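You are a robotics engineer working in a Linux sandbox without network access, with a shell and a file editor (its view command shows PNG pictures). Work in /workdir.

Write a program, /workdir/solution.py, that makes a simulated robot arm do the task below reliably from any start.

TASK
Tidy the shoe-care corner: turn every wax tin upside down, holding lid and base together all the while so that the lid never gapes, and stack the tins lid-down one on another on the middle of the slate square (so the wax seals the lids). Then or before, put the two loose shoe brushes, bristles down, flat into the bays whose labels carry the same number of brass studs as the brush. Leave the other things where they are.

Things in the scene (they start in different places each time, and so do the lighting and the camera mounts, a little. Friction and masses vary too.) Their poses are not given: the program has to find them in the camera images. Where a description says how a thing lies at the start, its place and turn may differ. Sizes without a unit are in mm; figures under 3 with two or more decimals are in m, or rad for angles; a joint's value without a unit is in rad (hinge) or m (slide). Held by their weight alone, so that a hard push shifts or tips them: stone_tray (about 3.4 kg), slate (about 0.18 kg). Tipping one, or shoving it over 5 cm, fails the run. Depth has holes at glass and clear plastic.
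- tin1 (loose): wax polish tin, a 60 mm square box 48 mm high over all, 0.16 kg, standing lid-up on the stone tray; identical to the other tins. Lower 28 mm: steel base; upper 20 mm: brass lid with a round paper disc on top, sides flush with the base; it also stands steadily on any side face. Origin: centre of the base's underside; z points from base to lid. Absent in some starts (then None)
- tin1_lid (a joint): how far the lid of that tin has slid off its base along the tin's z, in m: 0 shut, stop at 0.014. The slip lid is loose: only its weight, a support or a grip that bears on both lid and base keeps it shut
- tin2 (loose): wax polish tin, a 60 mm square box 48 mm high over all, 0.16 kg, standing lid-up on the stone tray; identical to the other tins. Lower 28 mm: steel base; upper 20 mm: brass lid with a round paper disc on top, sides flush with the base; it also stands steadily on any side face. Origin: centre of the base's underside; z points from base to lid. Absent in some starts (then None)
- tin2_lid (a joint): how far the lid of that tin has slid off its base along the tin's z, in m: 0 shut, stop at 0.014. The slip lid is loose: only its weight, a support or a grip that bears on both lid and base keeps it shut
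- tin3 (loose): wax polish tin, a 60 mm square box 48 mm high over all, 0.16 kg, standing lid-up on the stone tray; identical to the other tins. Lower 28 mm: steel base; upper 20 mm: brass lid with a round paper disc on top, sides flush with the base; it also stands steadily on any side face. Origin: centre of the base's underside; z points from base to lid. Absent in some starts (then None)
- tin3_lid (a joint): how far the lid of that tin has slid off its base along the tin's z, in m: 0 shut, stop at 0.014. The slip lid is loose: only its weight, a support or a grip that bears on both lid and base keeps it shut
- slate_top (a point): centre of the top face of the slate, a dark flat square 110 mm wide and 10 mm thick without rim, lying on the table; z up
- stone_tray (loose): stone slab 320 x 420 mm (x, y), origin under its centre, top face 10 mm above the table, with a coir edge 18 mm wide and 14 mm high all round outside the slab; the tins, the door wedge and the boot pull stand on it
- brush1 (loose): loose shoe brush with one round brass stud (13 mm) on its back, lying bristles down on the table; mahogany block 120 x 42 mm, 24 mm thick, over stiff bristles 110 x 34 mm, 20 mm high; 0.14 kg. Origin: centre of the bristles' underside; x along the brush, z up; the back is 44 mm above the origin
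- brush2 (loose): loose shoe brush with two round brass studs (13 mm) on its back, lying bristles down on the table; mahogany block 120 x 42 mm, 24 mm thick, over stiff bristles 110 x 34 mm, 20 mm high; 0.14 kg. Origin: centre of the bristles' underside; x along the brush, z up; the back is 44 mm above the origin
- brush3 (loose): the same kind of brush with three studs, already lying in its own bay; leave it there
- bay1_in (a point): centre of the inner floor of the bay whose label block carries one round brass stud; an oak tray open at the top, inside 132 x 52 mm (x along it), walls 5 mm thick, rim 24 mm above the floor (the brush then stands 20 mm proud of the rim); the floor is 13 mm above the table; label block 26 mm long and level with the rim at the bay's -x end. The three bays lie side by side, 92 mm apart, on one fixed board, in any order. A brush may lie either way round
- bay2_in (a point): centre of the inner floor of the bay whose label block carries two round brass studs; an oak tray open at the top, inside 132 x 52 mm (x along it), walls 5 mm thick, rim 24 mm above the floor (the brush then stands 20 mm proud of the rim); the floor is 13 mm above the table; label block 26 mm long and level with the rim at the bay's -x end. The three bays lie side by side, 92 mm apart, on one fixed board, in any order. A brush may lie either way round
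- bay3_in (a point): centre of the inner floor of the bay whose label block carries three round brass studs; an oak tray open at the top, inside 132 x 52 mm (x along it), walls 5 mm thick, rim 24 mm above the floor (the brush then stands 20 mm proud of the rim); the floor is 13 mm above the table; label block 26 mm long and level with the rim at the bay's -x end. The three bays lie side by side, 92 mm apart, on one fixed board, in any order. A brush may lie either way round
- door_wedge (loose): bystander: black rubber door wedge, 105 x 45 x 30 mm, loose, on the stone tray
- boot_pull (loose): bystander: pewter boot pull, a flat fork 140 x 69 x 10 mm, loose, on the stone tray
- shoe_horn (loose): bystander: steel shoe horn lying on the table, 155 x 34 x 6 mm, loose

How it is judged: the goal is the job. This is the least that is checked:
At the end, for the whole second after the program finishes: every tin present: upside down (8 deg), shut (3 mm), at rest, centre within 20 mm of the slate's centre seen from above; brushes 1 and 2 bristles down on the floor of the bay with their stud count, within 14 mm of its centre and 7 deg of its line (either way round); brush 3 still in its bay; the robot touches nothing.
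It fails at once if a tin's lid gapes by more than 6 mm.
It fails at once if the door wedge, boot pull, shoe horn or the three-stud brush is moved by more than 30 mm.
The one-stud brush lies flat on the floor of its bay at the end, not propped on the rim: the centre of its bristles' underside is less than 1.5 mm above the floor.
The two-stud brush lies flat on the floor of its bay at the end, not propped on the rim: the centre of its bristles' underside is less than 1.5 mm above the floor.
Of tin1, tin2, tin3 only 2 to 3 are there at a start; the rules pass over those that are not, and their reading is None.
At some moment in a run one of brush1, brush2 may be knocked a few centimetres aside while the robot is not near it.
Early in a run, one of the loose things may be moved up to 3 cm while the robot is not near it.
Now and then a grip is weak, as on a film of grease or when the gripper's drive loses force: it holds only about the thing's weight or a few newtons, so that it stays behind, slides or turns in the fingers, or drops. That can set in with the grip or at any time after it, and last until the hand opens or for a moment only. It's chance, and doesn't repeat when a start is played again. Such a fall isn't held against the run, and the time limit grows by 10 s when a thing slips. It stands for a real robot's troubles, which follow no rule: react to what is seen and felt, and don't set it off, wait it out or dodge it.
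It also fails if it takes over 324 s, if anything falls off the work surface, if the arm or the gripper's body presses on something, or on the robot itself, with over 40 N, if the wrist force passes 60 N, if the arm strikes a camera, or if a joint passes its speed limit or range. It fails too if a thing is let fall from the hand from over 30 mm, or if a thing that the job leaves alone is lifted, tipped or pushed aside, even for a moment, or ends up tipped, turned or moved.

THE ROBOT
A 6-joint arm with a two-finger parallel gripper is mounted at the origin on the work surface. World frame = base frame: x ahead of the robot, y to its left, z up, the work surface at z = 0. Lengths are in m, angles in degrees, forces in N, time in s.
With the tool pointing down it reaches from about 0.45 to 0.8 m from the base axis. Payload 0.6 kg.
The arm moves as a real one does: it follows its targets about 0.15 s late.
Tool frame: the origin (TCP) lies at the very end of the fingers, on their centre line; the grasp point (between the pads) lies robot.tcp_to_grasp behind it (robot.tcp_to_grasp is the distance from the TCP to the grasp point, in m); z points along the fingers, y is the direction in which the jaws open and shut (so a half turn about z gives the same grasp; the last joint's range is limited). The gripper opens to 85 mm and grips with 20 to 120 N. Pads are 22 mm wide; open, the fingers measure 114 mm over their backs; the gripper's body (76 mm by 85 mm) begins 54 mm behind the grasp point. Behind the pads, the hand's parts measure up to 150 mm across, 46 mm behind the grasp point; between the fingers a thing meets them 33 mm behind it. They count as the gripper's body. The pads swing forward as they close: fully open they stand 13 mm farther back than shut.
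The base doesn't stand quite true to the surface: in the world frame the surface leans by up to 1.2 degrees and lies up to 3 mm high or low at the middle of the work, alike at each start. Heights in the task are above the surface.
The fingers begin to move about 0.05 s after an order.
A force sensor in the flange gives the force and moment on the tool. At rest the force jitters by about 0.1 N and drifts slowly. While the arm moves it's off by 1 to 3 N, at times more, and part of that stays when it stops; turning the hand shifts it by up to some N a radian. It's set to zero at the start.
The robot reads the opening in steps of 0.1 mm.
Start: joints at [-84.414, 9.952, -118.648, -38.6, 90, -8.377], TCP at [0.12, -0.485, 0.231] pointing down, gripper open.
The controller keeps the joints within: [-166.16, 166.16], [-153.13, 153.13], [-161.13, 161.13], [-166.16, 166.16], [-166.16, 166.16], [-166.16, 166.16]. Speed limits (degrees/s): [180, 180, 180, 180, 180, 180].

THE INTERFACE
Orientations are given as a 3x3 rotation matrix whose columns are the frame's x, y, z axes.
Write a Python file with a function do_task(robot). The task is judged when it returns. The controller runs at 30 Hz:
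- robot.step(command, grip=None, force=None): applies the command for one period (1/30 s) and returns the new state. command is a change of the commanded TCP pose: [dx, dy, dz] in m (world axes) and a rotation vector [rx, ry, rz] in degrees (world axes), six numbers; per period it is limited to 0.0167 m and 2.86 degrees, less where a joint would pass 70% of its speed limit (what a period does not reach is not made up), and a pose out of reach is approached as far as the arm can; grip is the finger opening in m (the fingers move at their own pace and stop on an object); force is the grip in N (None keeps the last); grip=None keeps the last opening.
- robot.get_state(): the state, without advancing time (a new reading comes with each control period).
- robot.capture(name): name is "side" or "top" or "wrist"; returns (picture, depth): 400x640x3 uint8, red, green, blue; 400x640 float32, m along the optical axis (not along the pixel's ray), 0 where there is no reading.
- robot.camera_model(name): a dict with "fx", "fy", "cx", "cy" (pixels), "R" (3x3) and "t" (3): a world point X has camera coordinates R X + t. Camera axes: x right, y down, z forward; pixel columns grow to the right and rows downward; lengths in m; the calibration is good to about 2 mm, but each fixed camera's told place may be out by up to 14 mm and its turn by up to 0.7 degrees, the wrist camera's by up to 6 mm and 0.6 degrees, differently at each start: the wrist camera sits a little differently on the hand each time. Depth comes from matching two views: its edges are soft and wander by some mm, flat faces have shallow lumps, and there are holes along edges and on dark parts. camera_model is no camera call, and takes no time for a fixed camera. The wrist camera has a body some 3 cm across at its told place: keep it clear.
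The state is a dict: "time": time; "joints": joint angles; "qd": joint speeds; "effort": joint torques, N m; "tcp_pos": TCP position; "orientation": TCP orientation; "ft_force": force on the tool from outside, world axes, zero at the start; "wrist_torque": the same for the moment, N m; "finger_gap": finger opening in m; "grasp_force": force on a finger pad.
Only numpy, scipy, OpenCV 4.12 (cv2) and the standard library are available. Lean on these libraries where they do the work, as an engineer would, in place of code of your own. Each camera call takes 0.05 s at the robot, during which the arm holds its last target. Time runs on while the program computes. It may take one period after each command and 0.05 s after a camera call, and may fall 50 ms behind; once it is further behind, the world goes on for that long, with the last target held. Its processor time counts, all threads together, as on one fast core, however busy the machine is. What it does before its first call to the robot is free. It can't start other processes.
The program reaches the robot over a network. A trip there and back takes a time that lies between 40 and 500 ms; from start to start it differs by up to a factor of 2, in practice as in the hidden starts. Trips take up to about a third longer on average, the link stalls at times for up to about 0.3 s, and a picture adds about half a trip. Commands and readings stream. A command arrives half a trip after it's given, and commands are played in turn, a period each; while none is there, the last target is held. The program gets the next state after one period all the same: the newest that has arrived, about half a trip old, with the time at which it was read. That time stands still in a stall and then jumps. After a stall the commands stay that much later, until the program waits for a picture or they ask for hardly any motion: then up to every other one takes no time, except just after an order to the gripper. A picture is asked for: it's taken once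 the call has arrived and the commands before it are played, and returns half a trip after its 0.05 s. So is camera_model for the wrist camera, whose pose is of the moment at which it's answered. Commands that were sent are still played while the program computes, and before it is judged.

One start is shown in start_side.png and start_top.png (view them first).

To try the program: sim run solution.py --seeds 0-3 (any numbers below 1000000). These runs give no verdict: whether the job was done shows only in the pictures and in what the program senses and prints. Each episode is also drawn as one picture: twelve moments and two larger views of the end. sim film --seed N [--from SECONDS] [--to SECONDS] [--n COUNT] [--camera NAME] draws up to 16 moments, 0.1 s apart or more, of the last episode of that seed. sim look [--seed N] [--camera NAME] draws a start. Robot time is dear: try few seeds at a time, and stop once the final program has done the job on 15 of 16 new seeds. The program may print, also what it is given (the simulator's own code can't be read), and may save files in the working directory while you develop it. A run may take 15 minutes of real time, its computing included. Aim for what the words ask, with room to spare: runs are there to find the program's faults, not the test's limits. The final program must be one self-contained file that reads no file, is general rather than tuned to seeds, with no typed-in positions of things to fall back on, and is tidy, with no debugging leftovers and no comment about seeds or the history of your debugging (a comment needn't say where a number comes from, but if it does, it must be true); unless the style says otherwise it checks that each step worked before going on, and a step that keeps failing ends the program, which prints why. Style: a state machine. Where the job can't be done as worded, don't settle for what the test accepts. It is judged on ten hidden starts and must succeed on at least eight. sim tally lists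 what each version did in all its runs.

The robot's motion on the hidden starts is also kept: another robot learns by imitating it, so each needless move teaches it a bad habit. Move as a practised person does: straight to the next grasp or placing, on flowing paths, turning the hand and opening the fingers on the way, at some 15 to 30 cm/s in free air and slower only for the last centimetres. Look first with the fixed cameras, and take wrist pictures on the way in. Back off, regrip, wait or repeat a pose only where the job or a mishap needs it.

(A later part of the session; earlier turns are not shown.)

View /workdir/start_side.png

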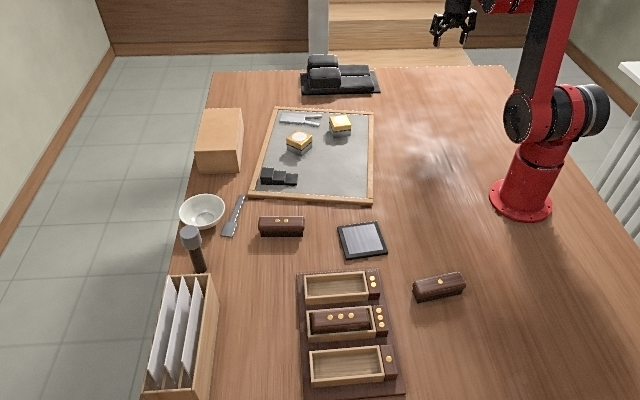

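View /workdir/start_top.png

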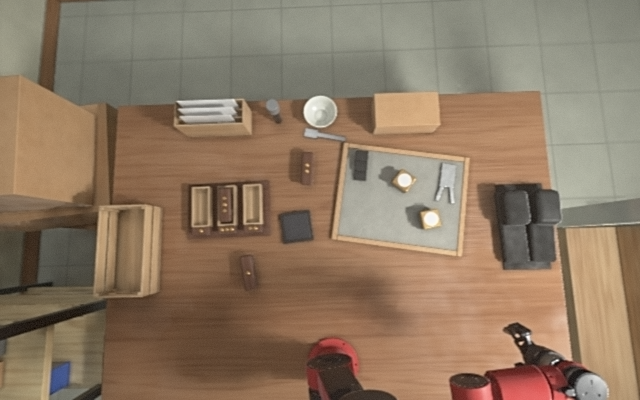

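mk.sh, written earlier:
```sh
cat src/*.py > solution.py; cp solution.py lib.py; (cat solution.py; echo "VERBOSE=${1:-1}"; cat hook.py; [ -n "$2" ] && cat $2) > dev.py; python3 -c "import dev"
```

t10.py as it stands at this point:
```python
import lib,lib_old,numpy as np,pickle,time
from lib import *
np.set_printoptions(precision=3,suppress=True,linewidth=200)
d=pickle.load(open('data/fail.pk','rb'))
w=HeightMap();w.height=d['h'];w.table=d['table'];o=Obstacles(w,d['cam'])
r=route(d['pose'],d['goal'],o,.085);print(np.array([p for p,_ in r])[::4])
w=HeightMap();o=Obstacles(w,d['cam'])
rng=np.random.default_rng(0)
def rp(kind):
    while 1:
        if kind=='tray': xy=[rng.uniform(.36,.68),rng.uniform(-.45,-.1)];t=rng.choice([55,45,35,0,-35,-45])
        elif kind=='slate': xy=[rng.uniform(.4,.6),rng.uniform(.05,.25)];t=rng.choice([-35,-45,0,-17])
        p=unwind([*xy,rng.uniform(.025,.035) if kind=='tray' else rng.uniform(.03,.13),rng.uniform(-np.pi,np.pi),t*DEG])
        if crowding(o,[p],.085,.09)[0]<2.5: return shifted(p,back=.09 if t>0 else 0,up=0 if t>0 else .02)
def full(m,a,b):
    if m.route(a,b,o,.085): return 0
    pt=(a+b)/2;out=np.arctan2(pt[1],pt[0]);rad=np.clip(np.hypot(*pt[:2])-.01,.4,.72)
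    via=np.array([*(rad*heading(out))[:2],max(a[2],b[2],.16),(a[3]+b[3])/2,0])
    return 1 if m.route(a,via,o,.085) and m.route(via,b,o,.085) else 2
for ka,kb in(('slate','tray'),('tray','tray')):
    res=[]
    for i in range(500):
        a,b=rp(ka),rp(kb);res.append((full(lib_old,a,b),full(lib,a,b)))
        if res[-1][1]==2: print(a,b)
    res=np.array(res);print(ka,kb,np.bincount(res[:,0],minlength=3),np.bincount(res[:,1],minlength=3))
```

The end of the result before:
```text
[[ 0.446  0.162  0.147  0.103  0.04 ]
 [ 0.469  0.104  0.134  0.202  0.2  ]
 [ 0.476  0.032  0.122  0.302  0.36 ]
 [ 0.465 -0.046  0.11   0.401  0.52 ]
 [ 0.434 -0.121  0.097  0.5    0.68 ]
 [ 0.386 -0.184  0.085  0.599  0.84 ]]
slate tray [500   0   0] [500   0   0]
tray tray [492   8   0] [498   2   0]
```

```bash
cd /workdir && sed -i 's/\[0\]<2.5/[0]<8/; s/rng.uniform(.36,.68),rng.uniform(-.45,-.1)/rng.uniform(.33,.55),rng.uniform(-.45,-.1)/; s/range(500)/range(2000)/' t10.py && python3 t10.py | tail -30
```

```text
[[ 0.446  0.162  0.147  0.103  0.04 ]
 [ 0.469  0.104  0.134  0.202  0.2  ]
 [ 0.476  0.032  0.122  0.302  0.36 ]
 [ 0.465 -0.046  0.11   0.401  0.52 ]
 [ 0.434 -0.121  0.097  0.5    0.68 ]
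 [ 0.386 -0.184  0.085  0.599  0.84 ]]
slate tray [1990    5    5] [2000    0    0]
tray tray [1946   43   11] [2000    0    0]
```

```bash
cd /workdir && sim film --seed 104 --from 36.5 --to 42.5 --n 16 --camera wrist; sim film --seed 100 --from 41.8 --to 43.3 --n 12 --camera wrist;  sim run solution.py --seeds 106 2>&1 | tail
```

```text
picture: /workdir/pics/part_1_104.png
picture: /workdir/pics/part_2_100.png
seed 106: ran (89.78 s, 0.92 s of it while the program computed)
  peaks (forces smoothed over 0.04 s; joint_speed as a share of its limit): {'wrist_N': 12.88, 'joint_speed': 0.57}
  printed:
    8.8 s: the grip on the brush gave way at the lift
    39.8 s: the grip on the tin weakened as it began to turn
    Done: the brushes lie in their bays and the tins are stacked lid-down on the slate.
seed 106 drawn, picture: /workdir/pics/film_69_106.png
1 run
```

View /workdir/pics/part_1_104.png

View /workdir/pics/part_2_100.png

View /workdir/pics/film_69_106.png

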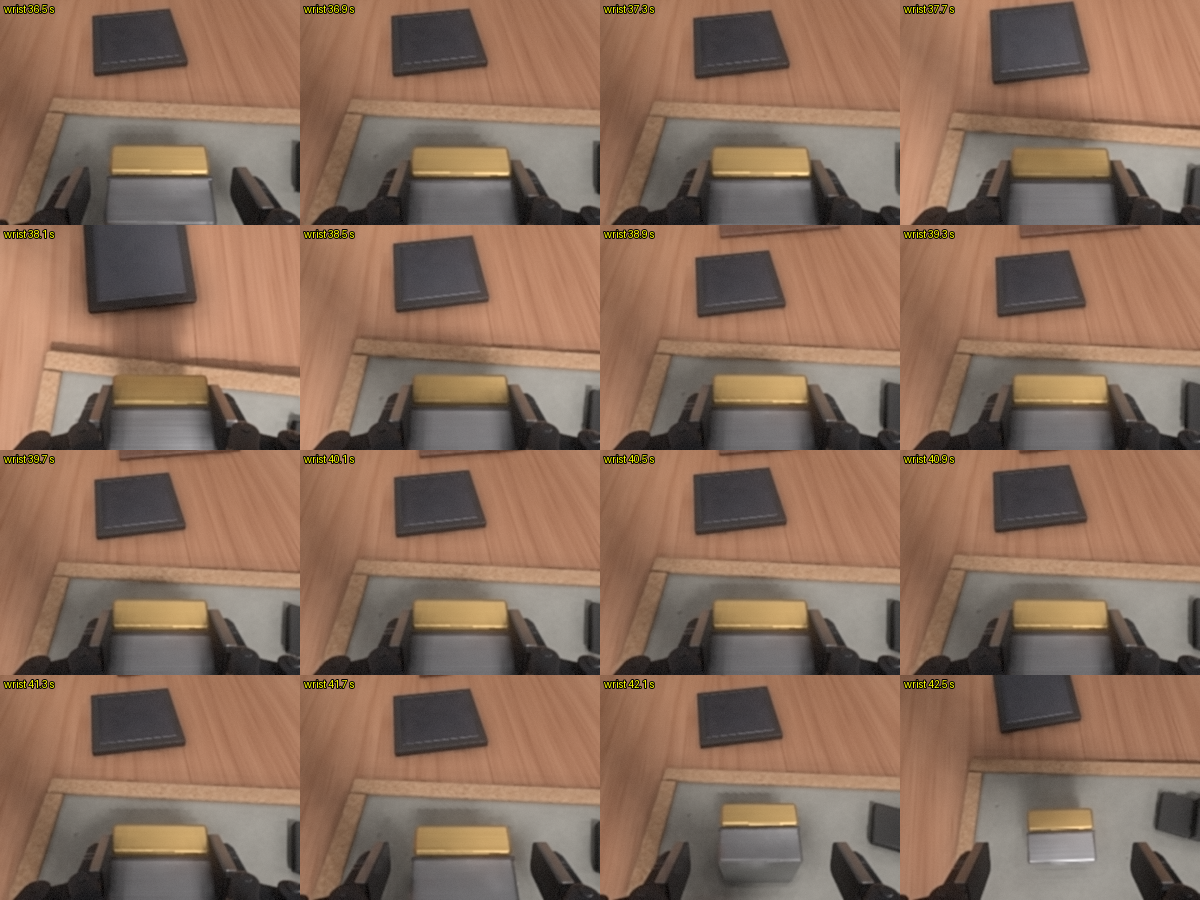

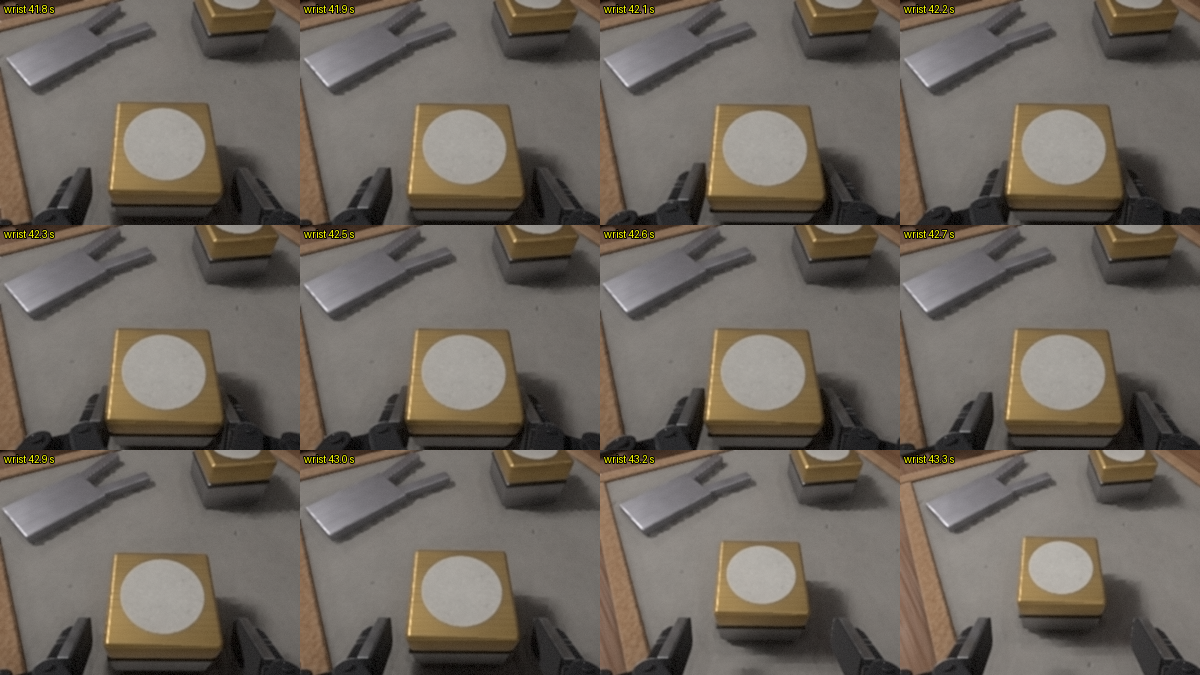

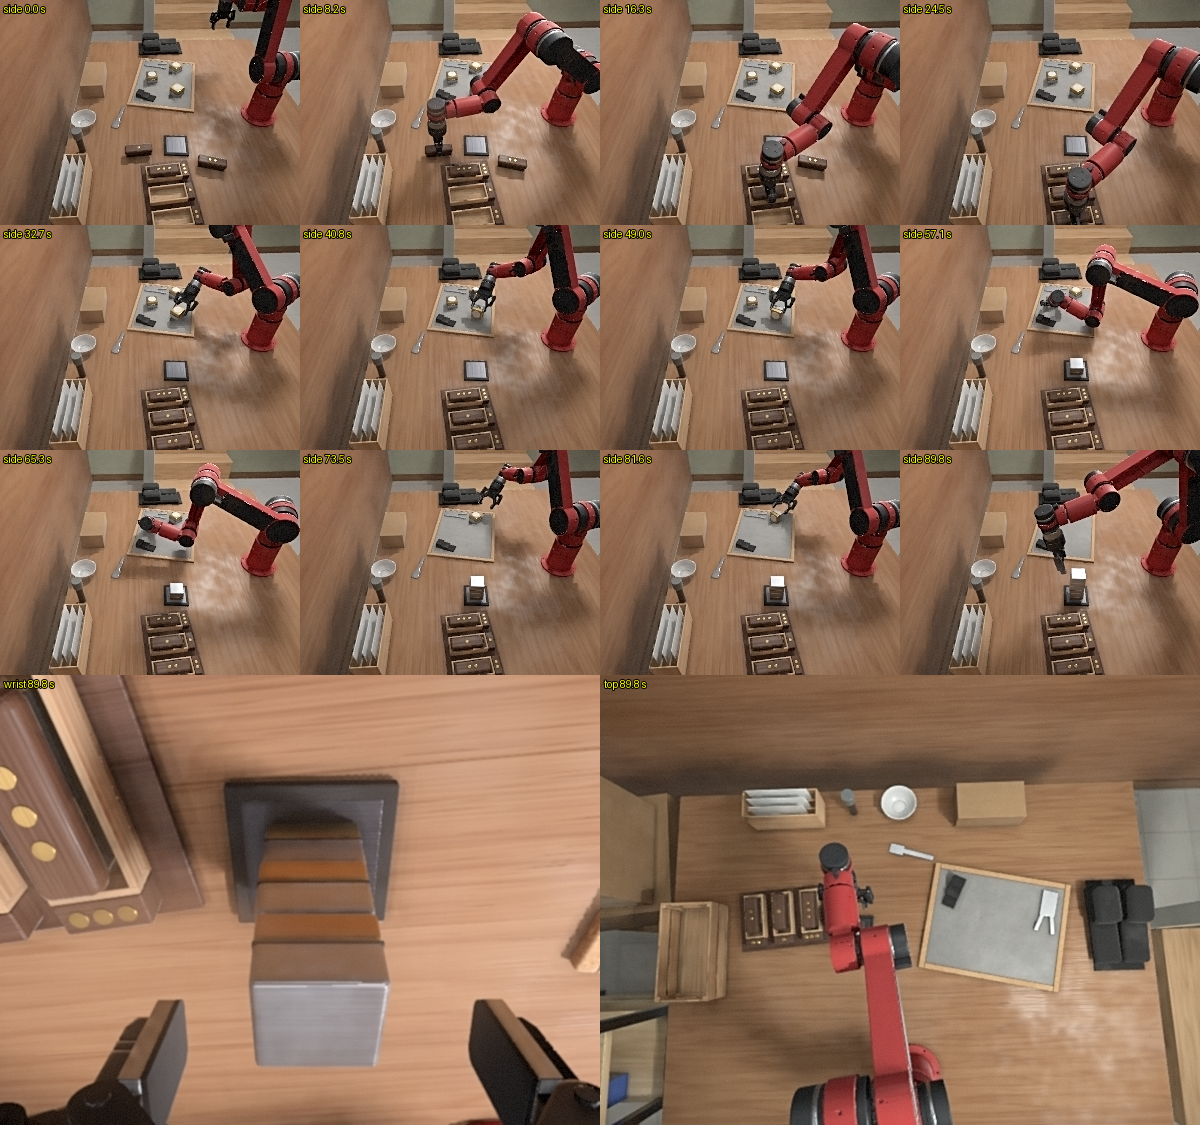

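```bash
cd /workdir && md5sum solution.py && sim run solution.py --seeds 200-207 2>&1 | grep -v drawn
```

```text
99839247fb8a10c2e223fca1fa8834c7  solution.py
seed 200: ran (71.7 s, 0.68 s of it while the program computed)
  peaks (forces smoothed over 0.04 s; joint_speed as a share of its limit): {'wrist_N': 12.85, 'joint_speed': 0.56}
  printed:
    29.9 s: the tin does not lie as it should
    38.0 s: the tin does not lie as it should
    46.1 s: the tin does not lie as it should
    54.2 s: the tin does not lie as it should
    62.3 s: the tin does not lie as it should
    70.4 s: the tin does not lie as it should
    Stopped: the tin does not lie as it should, again and again.
seed 201: ran (75.16 s, 0.96 s of it while the program computed)
  peaks (forces smoothed over 0.04 s; joint_speed as a share of its limit): {'wrist_N': 13.34, 'joint_speed': 0.55}
  printed:
    58.8 s: the grip on the tin gave way at the lift
    Done: the brushes lie in their bays and the tins are stacked lid-down on the slate.
seed 202: ran (57.06 s, 0.67 s of it while the program computed)
  peaks (forces smoothed over 0.04 s; joint_speed as a share of its limit): {'wrist_N': 8.44, 'joint_speed': 0.56}
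  printed:
    Done: the brushes lie in their bays and the tins are stacked lid-down on the slate.
seed 203: ran (60.71 s, 0.68 s of it while the program computed)
  peaks (forces smoothed over 0.04 s; joint_speed as a share of its limit): {'wrist_N': 16.46, 'joint_speed': 0.57}
  printed:
    16.3 s: the grip on the brush gave way at the lift
    28.5 s: the grip on the tin gave way at the lift
    Done: the brushes lie in their bays and the tins are stacked lid-down on the slate.
seed 204: ran (72.38 s, 0.84 s of it while the program computed)
  peaks (forces smoothed over 0.04 s; joint_speed as a share of its limit): {'wrist_N': 8.44, 'joint_speed': 0.58}
  printed:
    Done: the brushes lie in their bays and the tins are stacked lid-down on the slate.
seed 205: ran (73.48 s, 0.95 s of it while the program computed)
  peaks (forces smoothed over 0.04 s; joint_speed as a share of its limit): {'wrist_N': 12.35, 'joint_speed': 0.56}
  printed:
    Done: the brushes lie in their bays and the tins are stacked lid-down on the slate.
seed 206: ran (81.57 s, 0.92 s of it while the program computed)
  peaks (forces smoothed over 0.04 s; joint_speed as a share of its limit): {'wrist_N': 9.81, 'joint_speed': 0.56}
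  printed:
    8.5 s: the grip on the brush gave way at the lift
    13.1 s: the brush has shifted in the fingers
    55.2 s: the grip on the tin gave way at the lift
    Done: the brushes lie in their bays and the tins are stacked lid-down on the slate.
seed 207: ran (81.25 s, 0.95 s of it while the program computed)
  peaks (forces smoothed over 0.04 s; joint_speed as a share of its limit): {'wrist_N': 10.45, 'joint_speed': 0.54}
  printed:
    49.1 s: the grip on the tin gave way at the lift
    66.0 s: the tin has to be taken from another side
    69.7 s: a tin's lid was ajar and has been squeezed shut
    70.9 s: the tin has to be taken from another side
    Done: the brushes lie in their bays and the tins are stacked lid-down on the slate.
8 run
```

View /workdir/pics/film_70_200.png

```bash
cd /workdir && sim film --seed 207 --from 58 --to 72 --n 16 --camera wrist; cat src/b_vision.py
```

```text
The path /workdir/pics/film_70_200.png does not exist. Please provide a valid path.
```

```text
picture: /workdir/pics/part_3_207.png
# ---------------------------------------------------------------------- vision

class View:
    """A picture with its depth as points in the world; every stride-th pixel is kept."""

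    def __init__(self, picture, depth, lens, R, origin, stride, close):
        self.picture, self.lens, self.R, self.origin = picture, lens, R, origin
        self.close = close  # from the wrist: fine enough for slopes, colours and studs
        self.colour = picture[::stride, ::stride].astype(np.float32)
        filled = np.where(depth > 0, depth, cv2.medianBlur(depth, 3))
        depth = filled[::stride, ::stride]
        v, u = np.mgrid[:picture.shape[0]:stride, :picture.shape[1]:stride].astype(np.float32)
        rays = np.dstack([(u - lens["cx"]) / lens["fx"], (v - lens["cy"]) / lens["fy"], 0 * u + 1])
        self.rays = (rays @ R.T).astype(np.float32)
        self.points = origin.astype(np.float32) + self.rays * depth[..., None]
        self.valid = depth > 0
        self.hand = np.zeros_like(self.valid)  # pixels that show the fingers
        self.in_tool = None  # wrist views: the points in the tool frame

    def pixels(self, points):
        local = (points - self.origin) @ self.R
        return (local[..., :2] / local[..., 2:] * [self.lens["fx"], self.lens["fy"]]
                + [self.lens["cx"], self.lens["cy"]]).astype(np.float32)

    def shows(self, point):
        """Whether a place lies well inside the picture, above the fingers."""
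        u, v = self.pixels(point) / self.picture.shape[1::-1]
        return 0.15 < u < 0.85 and 0.2 < v < 0.68

    def patch(self, centre, along, across, length, width):
        """Colours of a flat rectangle at 1 mm a pixel, with the pixels' coordinates."""
        a, b = np.meshgrid(np.arange(-length / 2, length / 2, 0.001) + 0.0005,
                           np.arange(-width / 2, width / 2, 0.001) + 0.0005)
        pixels = self.pixels(centre + a[..., None] * along + b[..., None] * across)
        colours = cv2.remap(self.picture, pixels, None, cv2.INTER_LINEAR,
                            borderMode=cv2.BORDER_REPLICATE)
        return colours.astype(np.float32), a, b

    def normals(self):
        """Unit normals towards the camera; zero next to holes and the hand."""
        smooth = cv2.GaussianBlur(self.points, (5, 5), 1.2)
        n = np.cross(cv2.Sobel(smooth, cv2.CV_32F, 0, 1), cv2.Sobel(smooth, cv2.CV_32F, 1, 0))
        n /= np.linalg.norm(n, axis=2, keepdims=True) + 1e-12
        return n * eroded(self.valid & ~self.hand, 5)[..., None]

    def squarely(self, normals):
        """Pixels on surfaces that face the camera, unlike the smear behind an edge."""
        return -(normals * self.rays).sum(2) > 0.35 * np.linalg.norm(self.rays, axis=2)

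    def outline(self, mask, point, normal):
        """The border of a flat region as points on its plane."""
        contours, _ = cv2.findContours(mask.astype(np.uint8), cv2.RETR_EXTERNAL,
                                       cv2.CHAIN_APPROX_NONE)
        u, v = max(contours, key=len)[:, 0].T
        rays = self.rays[v, u]
        return self.origin + rays * ((point - self.origin) @ normal / (rays @ normal))[:, None]


def eroded(mask, size):
    return cv2.erode(mask.astype(np.uint8), np.ones((size, size), np.uint8)) > 0


def regions(mask, least):
    """Masks of the connected regions that have enough pixels."""
    count, labels, stats, _ = cv2.connectedComponentsWithStats(mask.astype(np.uint8), connectivity=4)
    return (labels == i for i in range(1, count) if stats[i, cv2.CC_STAT_AREA] >= least)


def fit_plane(points, tolerances):
    """(a, b, c) of z = a x + b y + c, refitted to ever closer points."""
    A, z = np.c_[points[:, :2], np.ones(len(points))].astype(float), points[:, 2]
    plane = np.array([0, 0, np.median(z)])
    for tolerance in tolerances:
        near = np.abs(A @ plane - z) < tolerance
        if near.sum() > 5:
            plane = np.linalg.lstsq(A[near], z[near], rcond=None)[0]
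    return plane


def above(points, plane):
    return points[..., 2] - (points[..., 0] * plane[0] + points[..., 1] * plane[1] + plane[2])


def table_plane(view):
    """The table as a fixed camera sees it."""
    p = view.points[view.valid][::7]
    p = p[(np.abs(p[:, 2]) < 0.05) & (np.hypot(p[:, 0], p[:, 1]) < 0.85) & (p[:, 0] > 0)]
    return fit_plane(p, (0.02, 0.01, 0.005, 0.004, 0.003))


def fit_rectangle(xy):
    """Centre, angle of the long side, and (long, short) sizes of the rectangle along an outline."""
    centre, size, angle = cv2.minAreaRect(xy.astype(np.float32))
    centre, half, angle = np.array(centre), np.array(size) / 2, angle * DEG
    for _ in range(3):
        p = (xy - centre) @ turn(angle)
        axis = np.argmax(np.abs(p) - half, axis=1)
        moments, shift = np.zeros(2), np.zeros(2)
        for k in (0, 1):
            straight = (axis == k) & (np.abs(p[:, 1 - k]) < half[1 - k] - 0.006)
            sides = [p[straight & (s * p[:, k] > 0)] for s in (-1, 1)]
            if min(map(len, sides)) < 3:
                continue
            ends = [np.median(side[:, k]) for side in sides]
            shift[k], half[k] = np.mean(ends), (ends[1] - ends[0]) / 2
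            for side, end in zip(sides, ends):
                side = side[np.abs(side[:, k] - end) < 0.004]
                if len(side):
                    run = side[:, 1 - k] - side[:, 1 - k].mean()
                    moments += [(2 * k - 1) * run @ side[:, k], run @ run]
        centre = centre + turn(angle) @ shift
        angle += moments[0] / (moments[1] + 1e-9)
    if half[1] > half[0]:
        half, angle = half[::-1], angle + QUARTER
    return centre, angle, 2 * half


def warmth(colours):
    """Red against blue, whatever the brightness: high for brass and wood, about 0 for greys."""
    return (colours[..., 0] - colours[..., 2]) / (colours[..., 0] + colours[..., 2] + 10)


def stud_scores(view, centre, along, across, length, width, pitch):
    """How well a face matches one, two and three brass studs in a row."""
    colours, a, b = view.patch(centre, along, across, length, width)
    brass = colours[..., 0] + colours[..., 1] - 1.6 * colours[..., 2]
    scores = []
    for count in (1, 2, 3):
        row = (np.arange(count) - (count - 1) / 2) * pitch
        model = (np.hypot(a[..., None] - row, b[..., None]) < STUD_RADIUS).any(2)
        model = model[3:-3, 3:-3].astype(np.float32)
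        scores.append(cv2.matchTemplate(brass, model, cv2.TM_CCOEFF_NORMED).max())
    return np.array(scores)


def read_tin(view, centre, axes, size):
    """How a tin lies, from the shape of its top face and the brass on it; and its heading."""
    colours, a, b = view.patch(centre, *axes, 0.054, 0.054)
    brass = warmth(colours)
    oblong = size[1] < size[0] - 0.007
    off_disc = np.hypot(a, b) > 0.029
    corners = sorted(np.median(brass[off_disc & (a * i > 0) & (b * j > 0)])
                     for i, j in product((-1, 1), repeat=2))
    if not oblong and corners[1] > np.median(brass[np.hypot(a, b) < 0.018]) + 0.05:
        return "lid-up", axes[0]
    contrasts = [np.median(brass[(np.abs(q) < 0.021) & (p > 0.012)])
                 - np.median(brass[(np.abs(q) < 0.021) & (p < -0.012)]) for p, q in ((a, b), (b, a))]
    k = 1 if oblong else int(np.argmax(np.abs(contrasts)))
    if not oblong and abs(contrasts[k]) < 0.15:
        return "lid-down", axes[0]
    if size[k] > TIN_HEIGHT + 0.004:
        return "ajar", axes[1 - k]
    return "on-side", np.sign(contrasts[k]) * axes[k]


def measure_face(view, core, plane, bridge):
    """Centre, axes (long, short, normal) and size of the flat face around a core region,
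    joining parts up to bridge pixels apart; None if the picture does not show it whole."""
    tolerance = 0.003 if view.close else 0.009
    flat = (np.abs(above(view.points, plane)) < tolerance) & view.valid & ~view.hand
    whole = cv2.morphologyEx(flat.astype(np.uint8), cv2.MORPH_OPEN, np.ones((3, 3), np.uint8))
    whole = cv2.morphologyEx(whole, cv2.MORPH_CLOSE, np.ones((bridge, bridge), np.uint8))
    labels = cv2.connectedComponents(whole, connectivity=4)[1]
    votes = np.bincount(labels[core], minlength=2)[1:]
    face = labels == 1 + votes.argmax()
    if votes.max() < 0.5 * core.sum() or face[[0, -1]].any() or face[:, [0, -1]].any():
        return None
    inner = view.points[eroded(face, 7) & flat]
    if view.close and len(inner) > 100:
        plane = fit_plane(inner, (0.05, 0.002, 0.001, 0.001))
    normal = np.r_[-plane[:2], 1] / np.linalg.norm([*plane[:2], 1])
    middle = view.points[core].mean(0).astype(float)
    middle[2] -= above(middle, plane)
    e1 = np.cross([0, 1, 0], normal) / np.hypot(normal[0], normal[2])
    basis = np.array([e1, np.cross(normal, e1)])
    xy, angle, size = fit_rectangle((view.outline(face, middle, normal) - middle) @ basis.T)
    # Soft depth edges eat into a face, most on the side away from the camera.
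    sight = (middle - view.origin) / np.linalg.norm(middle - view.origin)
    centre = middle + (xy + 0.003 * basis @ sight) @ basis
    return centre, np.vstack([turn(angle).T @ basis, normal]), size + (0.0035 if view.close else 0.008)


def find_things(view, table, normals):
    """Tins and brushes, from their flat top faces."""
    height = above(view.points, table)
    upward = (normals[..., 2] > np.cos(35 * DEG)) & (height > 0.034) & (height < 0.2)
    upward &= view.squarely(normals)
    slack = 0.007 if view.close else 0.013
    things = []
    for core in (regions(eroded(upward, 5), 80) if view.close else
                 chain(regions(upward, 30), regions(upward & (height > BAY_RIM + 0.012), 30))):
        points = view.points[core]
        if np.ptp(points[:, :2], axis=0).max() > 0.15:
            continue
        if view.close:
            plane = fit_plane(points, (0.03, 0.008, 0.003, 0.002))
        else:
            plane = table + [0, 0, np.percentile(height[core], 65)]
        face = measure_face(view, core, plane, 1) if np.hypot(*plane[:2]) < 0.7 else None
        if face and view.close and abs(face[2][0] - 0.060) < slack and face[2][1] < 0.036:
            face = measure_face(view, core, plane, 23)  # perhaps half of a tin that is ajar
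        if not face:
            continue
        centre, axes, size = face
        if -2.5 * slack < size[0] - 0.120 < slack and abs(size[1] - 0.041) < slack:
            kind, along = "brush", axes[0]
        elif abs(size[0] - 0.060) < slack and abs(size[1] - 0.055) < slack + 0.004:
            kind, along = read_tin(view, centre, axes[:2], size) if view.close else ("lid-up", axes[0])
        else:
            continue
        thing = Thing(kind, centre - axes[2] * SIZES[kind][2] / 2,
                      np.arctan2(along[1], along[0]), axes[2])
        if kind == "brush" and view.close:
            scores = stud_scores(view, centre, *axes[:2], 0.080, 0.030, BRUSH_STUD_PITCH)
            thing.studs = 1 + int(scores.argmax()) if scores.max() > 0.6 else 0
        above_table = above(thing.centre, table) > thing.size[2] / 2 - 0.006
        if above_table and all(t.distance(thing.centre) > 0.02 for t in things):
            things.append(thing)
    return things


def find_slate(view, table):
    """Centre of the slate's top and its heading, or None."""
    height = above(view.points, table)
    seen = view.valid & ~view.hand
    wood_colours = view.colour[seen & (np.abs(height) < 0.004)]
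    if not len(wood_colours):
        return None
    mask = seen & (warmth(view.colour) < 0.5 * np.median(warmth(wood_colours)))
    mask &= np.abs(height - SLATE_HEIGHT) < (0.007 if view.close else 0.015)
    mask = cv2.morphologyEx(mask.astype(np.uint8), cv2.MORPH_OPEN, np.ones((5, 5), np.uint8))
    found = []
    for region in regions(mask, 400):
        if not view.close and np.median(view.colour[region]) > wood_colours.mean():
            continue  # grey, but not dark
        middle = np.median(view.points[region], axis=0)
        xy, yaw, size = fit_rectangle(view.outline(region, middle, np.array([0, 0, 1.0]))[:, :2])
        found.append((np.abs(size - SLATE_WIDTH).max(), np.r_[xy, middle[2]], yaw))
    best = min(found, key=lambda f: f[0], default=None)
    return best[1:] if best and best[0] < (0.009 if view.close else 0.028) else None


def board_heights(p):
    """Height of the bays above the table at points given in a bay's frame."""
    x, y = p[..., 0], np.abs(p[..., 1])
    end = BAY_LENGTH / 2 + BAY_WALL
    block = (y < BAY_WIDTH / 2 + BAY_WALL) & (x < end) & (x > -end - LABEL_LENGTH)
    hollow = (y < BAY_WIDTH / 2) & (np.abs(x) < BAY_LENGTH / 2)
    return np.where(block & ~hollow, BAY_RIM, BAY_FLOOR)


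def refine_board(view, table, board):
    """The board's pose, from the points on its rims."""
    height = above(view.points, table)
    points = view.points[view.valid & ~view.hand & (np.abs(height - BAY_RIM) < 0.004)]
    walls = np.array([BAY_LENGTH + BAY_WALL, BAY_WIDTH + BAY_WALL]) / 2

    def off_wall(pose, xy):
        p = Board(pose[:2], pose[2]).local(xy)
        end = np.maximum(p[:, 0], np.minimum(-p[:, 0], walls[0]))
        end = np.maximum(end, -p[:, 0] - LABEL_LENGTH)
        return np.maximum(end - walls[0], np.abs(p[:, 1]) - walls[1])

    points = points[np.abs(off_wall([*board.centre[:2], board.yaw], points[:, :2])) < 0.03]
    if len(points) < 500:
        return None
    xy = points[::len(points) // 1500 + 1, :2]
    starts = [np.r_[board.centre[:2] + [dx, dy], board.yaw]
              for dx in np.arange(-4, 5) * 0.007 for dy in np.arange(-4, 5) * 0.007]
    pose = min(starts, key=lambda s: np.minimum(np.abs(off_wall(s, xy[::4])), 0.008).sum())
    for scale in (0.005, 0.003):
        pose = least_squares(off_wall, pose, args=(xy,), loss="cauchy", f_scale=scale,
                             x_scale=[1, 1, 10], max_nfev=20).x
    on_rim = np.abs(off_wall(pose, points[:, :2])) < 0.004
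    if on_rim.mean() < 0.7:
        return None
    rim = fit_plane(points[on_rim], (0.01, 0.003, 0.002))
    return Board(np.r_[pose[:2], rim @ [*pose[:2], 1] - BAY_RIM + BAY_FLOOR], pose[2], rim[:2])


def read_labels(view, board):
    """The bays' stud counts: the order of 1, 2, 3 that matches best, or None if in doubt."""
    along, across = heading(board.yaw + QUARTER), heading(board.yaw)
    offset = [0, 0, BAY_RIM - BAY_FLOOR] - across * (BAY_LENGTH / 2 + BAY_WALL + LABEL_LENGTH / 2)
    scores = [stud_scores(view, board.bay(i) + offset, along, across, 0.058, 0.024, LABEL_STUD_PITCH)
              for i in range(3)]
    ranked = sorted((sum(s[n - 1] for s, n in zip(scores, order)), order)
                    for order in permutations((1, 2, 3)))
    return ranked[-1][1] if ranked[-1][0] - ranked[-2][0] > 0.25 else None


def mount_error(view, gap):
    """Where the wrist camera sees the open fingers, less where they are (view in the tool frame)."""
    tip, sides, faces = -setback(gap), [], []
    points = view.points[eroded(view.valid, 3)]
    points = points[(points[:, 2] < tip) & (points[:, 2] > tip - 0.029)]
    for s in (-1, 1):
        p = points[np.abs(s * points[:, 1] - gap / 2 - 0.003) < 0.017]
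        if len(p) < 300:
            raise Failure("the wrist camera does not see the fingers")
        edge = np.percentile(p[:, 0], 90)
        face = np.median(p[(p[:, 0] < edge - 0.005) & (p[:, 0] > edge - 0.016)
                           & (s * p[:, 1] < gap / 2 + 0.01), 1])
        faces.append(face)
        sides.append(np.median(p[(np.abs(p[:, 1] - face - s * 0.004) < 0.0015)
                                 & (p[:, 0] > edge - 0.004), 0]))
    # The tips' edges are sharper in colour than in depth.
    tip -= TIP_EDGE
    z = tip + np.arange(-0.008, 0.008, 0.0002)
    steps = np.zeros(len(z))
    for s, side, face in zip((-1, 1), sides, faces):
        y = face + s * np.linspace(0.002, 0.005, 7)
        uv = view.pixels(np.stack(np.broadcast_arrays(side, y[:, None], z), -1))
        line = np.array([map_coordinates(view.picture[..., c], [uv[..., 1], uv[..., 0]],
                                         output=float, order=1).mean(0) for c in range(3)])
        steps += np.linalg.norm(gaussian_filter1d(line, 3, order=1), axis=0)
    return np.array([np.mean(sides) - PAD_HALF_WIDTH, np.mean(faces), z[steps.argmax()] - tip])


def measure_grip(view, grip, name):
    """The grip as it really is, from the held thing's profile; None if no face of it shows."""
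    middle = view.valid & (np.abs(view.in_tool[..., 1]) < 0.010)
    middle &= view.in_tool[..., 2] < 0.08
    section = np.array([np.median(row[inside], axis=0)[[0, 2]] * [1, -1] for row, inside
                        in zip(view.in_tool[::-1], middle[::-1]) if inside.sum() > 5]).reshape(-1, 2)
    reach = np.linalg.norm(grip.size[[0, 2]]) / 2 + 0.035
    section = section[np.linalg.norm(section - grip.in_tool(0, 0), axis=1) < reach]
    jumps = np.flatnonzero(np.linalg.norm(np.diff(section, axis=0), axis=1) > 0.006) + 1
    runs = [run for run in np.split(section, jumps) if len(run) > 15]
    if not runs:
        return None
    run = min(runs, key=lambda r: np.linalg.norm(r - [0, 0.024], axis=1).min())  # nearest the pads

    def line_through(points):
        return cv2.fitLine(points.astype(np.float32), cv2.DIST_L2, 0, 1e-5, 1e-3).ravel()

    def on_line(line):
        return run[np.abs((run - line[2:]) @ [-line[1], line[0]]) < 0.0015]

    face = max((on_line(line_through(run[i:i + 15])) for i in range(0, len(run) - 14, 4)), key=len)
    if len(face) < 15:
        return None
    face = on_line(line_through(face))
    line = line_through(face)
    along = line[:2] * np.sign((face[-1] - face[0]) @ line[:2])
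    corner = line[2:] + along * (((face - line[2:]) @ along).max() + ROUNDED_EDGE[name])
    slope = np.arctan2(along[1], along[0])
    # The face seen is the one that was on top, unless the thing has turned a long way.
    quarters = np.round(wrap(slope + grip.tilt) / QUARTER)
    tilt = quarters * QUARTER - slope
    half = grip.size[[2, 0] if quarters % 2 else [0, 2]] / 2
    centre = corner - turn(slope) @ half
    return Grip(grip.size, wrap(tilt), -turn(tilt) @ centre)
```

```bash
cd /workdir && ls pics/*_20?.png; sh mk.sh 1; sim run dev.py --seeds 200 | tail -60
```

View /workdir/pics/part_3_207.png

```text
pics/film_77_200.png
pics/film_77_201.png
pics/film_77_202.png
pics/film_77_203.png
pics/film_77_204.png
pics/film_77_205.png
pics/film_77_206.png
pics/film_77_207.png
pics/part_3_207.png
    63.4 s: the tin does not lie as it should
    71.4 s: the tin does not lie as it should
    Stopped: the tin does not lie as it should, again and again.
    data/r17174359.pk
    clear r150 a107 c14 a30 c20 a23 c12 s134 a57 s147 a57 s147 a57 s147 a57 s147 a57
      0.0 survey 
      0.2 read_board Board(centre=array([0.5398, 0.3354, 0.0152]), yaw=np.float64(0.03989583261973516), slope=array([0.0031, 0.0028]), labels=(1, 2, 3)) table [ 0.0105  0.0018 -0.0032]
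      4.7 approach brush [674.2 119.5  25.1] yaw 178.4 lean 0.3 s2 | [674.2 119.5  29.1] -2 0 -> [539.8 335.4  41.2] 2 0 cost 1.4
      6.4 grasp gap 41.1 f 39 err [0.7 0.  1.2]
      7.7 carry gap 41.1..41.1 fmin 39 zmax 0.089
      9.6 check_hold d [0. 0.] turn 0.0
      9.8 set_down dz [0.7 0.4 0.9] F 7.2
     11.6 verify brush [539.1 335.4  35.8] yaw 1.7 lean 0.4 s2 off [-0.7 -0.  -1.3]
     12.6 approach lid-up [ 480.9 -108.3   33.7] yaw 66.1 lean 0.3 s0 | [ 481.2 -107.5   22.5] 66 55 -> [ 476.4 -118.5   38.7] 66 -35 cost 1.6
     15.7 grasp gap 59.3 f 57 err [ 0.6 -0.8  0.7]
     17.1 carry gap 58.3..59.7 fmin 20 zmax 0.081
     19.1 check_hold d [0. 0.] turn 0.0
     19.3 set_down dz [ 0.7 -0.4  3.7] F 8.8
     21.4 approach on-side [ 480.4 -108.9   39.8] yaw 66.0 lean 0.7 s0 | [487.8 -92.3  50.8] 66 55 -> [513.5 120.1  23.1] 86 -35 cost 1.6
     23.7 grasp gap 59.2 f 55 err [ 0.4 -0.5  0.5]
     24.9 carry gap 59.2..59.3 fmin 55 zmax 0.075
     26.9 check_hold d [0. 0.] turn 0.0
     27.3 set_down dz [ 0.5  0.  -4.4] F 10.6
     29.8 verify lid-down [513.  110.4  34.9] yaw 86.1 lean 0.1 s0 off [ 0.2  1.2 -6.4]
     30.9 search lid-down [511.1 109.2  34.6] yaw 86.3 lean 0.2 s0
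     32.0 approach lid-down [513.5 109.3  34.9] yaw 86.6 lean 0.4 s0 | [513.5 109.3  14.4] 87 0 -> [512.7 109.2  20.8] 86 0 cost 0.4
     33.1 grasp gap 59.6 f 50 err [0.4 0.1 0.8]
     34.5 carry gap 59.6..59.6 fmin 51 zmax 0.035
     35.2 check_hold d [0. 0.] turn 0.0
     35.4 set_down dz [ 0.3  0.1 -5.7] F 12.7
     38.0 verify lid-down [511.9 109.2  34.9] yaw 85.8 lean 0.1 s0 off [-0.9  0.  -6.4]
     39.1 search lid-down [511.4 108.7  34.7] yaw 85.1 lean 0.4 s0
     40.1 approach lid-down [513.5 109.3  34.9] yaw 85.8 lean 0.4 s0 | [513.5 109.3  14.4] 86 0 -> [512.7 109.2  20.8] 86 0 cost 0.4
     41.2 grasp gap 59.6 f 51 err [0.5 0.1 0.8]
     42.5 carry gap 59.6..59.6 fmin 49 zmax 0.035
     43.3 check_hold d [0. 0.] turn 0.0
     43.5 set_down dz [ 0.2  0.1 -5.7] F 6.8
     46.1 verify lid-down [511.6 108.7  34.9] yaw 86.8 lean 0.3 s0 off [-1.1 -0.5 -6.4]
     47.1 search lid-down [510.6 108.7  34.9] yaw 85.3 lean 0.7 s0
     48.2 approach lid-down [513.2 109.3  34.9] yaw 86.8 lean 0.4 s0 | [513.2 109.3  14.4] 87 0 -> [512.7 109.2  20.8] 86 0 cost 0.4
     49.2 grasp gap 59.6 f 49 err [0.7 0.2 0.8]
     50.6 carry gap 59.6..59.6 fmin 50 zmax 0.024
     51.4 check_hold d [0. 0.] turn 0.0
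     51.7 set_down dz [ 0.3  0.1 -5.7] F 12.7
     54.2 verify lid-down [511.8 108.7  34.8] yaw 85.1 lean 0.3 s0 off [-0.9 -0.5 -6.4]
     55.3 search lid-down [511.1 108.4  34.8] yaw 175.7 lean 0.5 s0
     56.3 approach lid-down [513.4 109.2  34.9] yaw 86.0 lean 0.3 s0 | [513.4 109.2  14.4] 86 0 -> [512.7 109.2  20.8] 86 0 cost 0.4
     57.4 grasp gap 59.6 f 49 err [0.5 0.1 0.9]
     58.8 carry gap 59.6..59.6 fmin 49 zmax 0.035
     59.5 check_hold d [0. 0.] turn 0.0
     59.7 set_down dz [ 0.3  0.1 -5.7] F 13.0
     62.3 verify lid-down [511.8 108.8  34.9] yaw 85.0 lean 0.2 s0 off [-0.9 -0.4 -6.4]
     63.4 search lid-down [511.6 108.2  34.8] yaw 86.1 lean 0.5 s0
     64.4 approach lid-down [513.4 109.1  34.9] yaw 85.6 lean 0.3 s0 | [513.4 109.1  14.4] 86 0 -> [512.7 109.2  20.8] 86 0 cost 0.4
     65.5 grasp gap 59.6 f 50 err [0.5 0.1 0.8]
     66.8 carry gap 59.6..59.6 fmin 50 zmax 0.035
     67.5 check_hold d [0. 0.] turn 0.0
     67.8 set_down dz [ 0.2  0.1 -5.7] F 12.5
seed 200 drawn, picture: /workdir/pics/film_78_200.png
1 run
```

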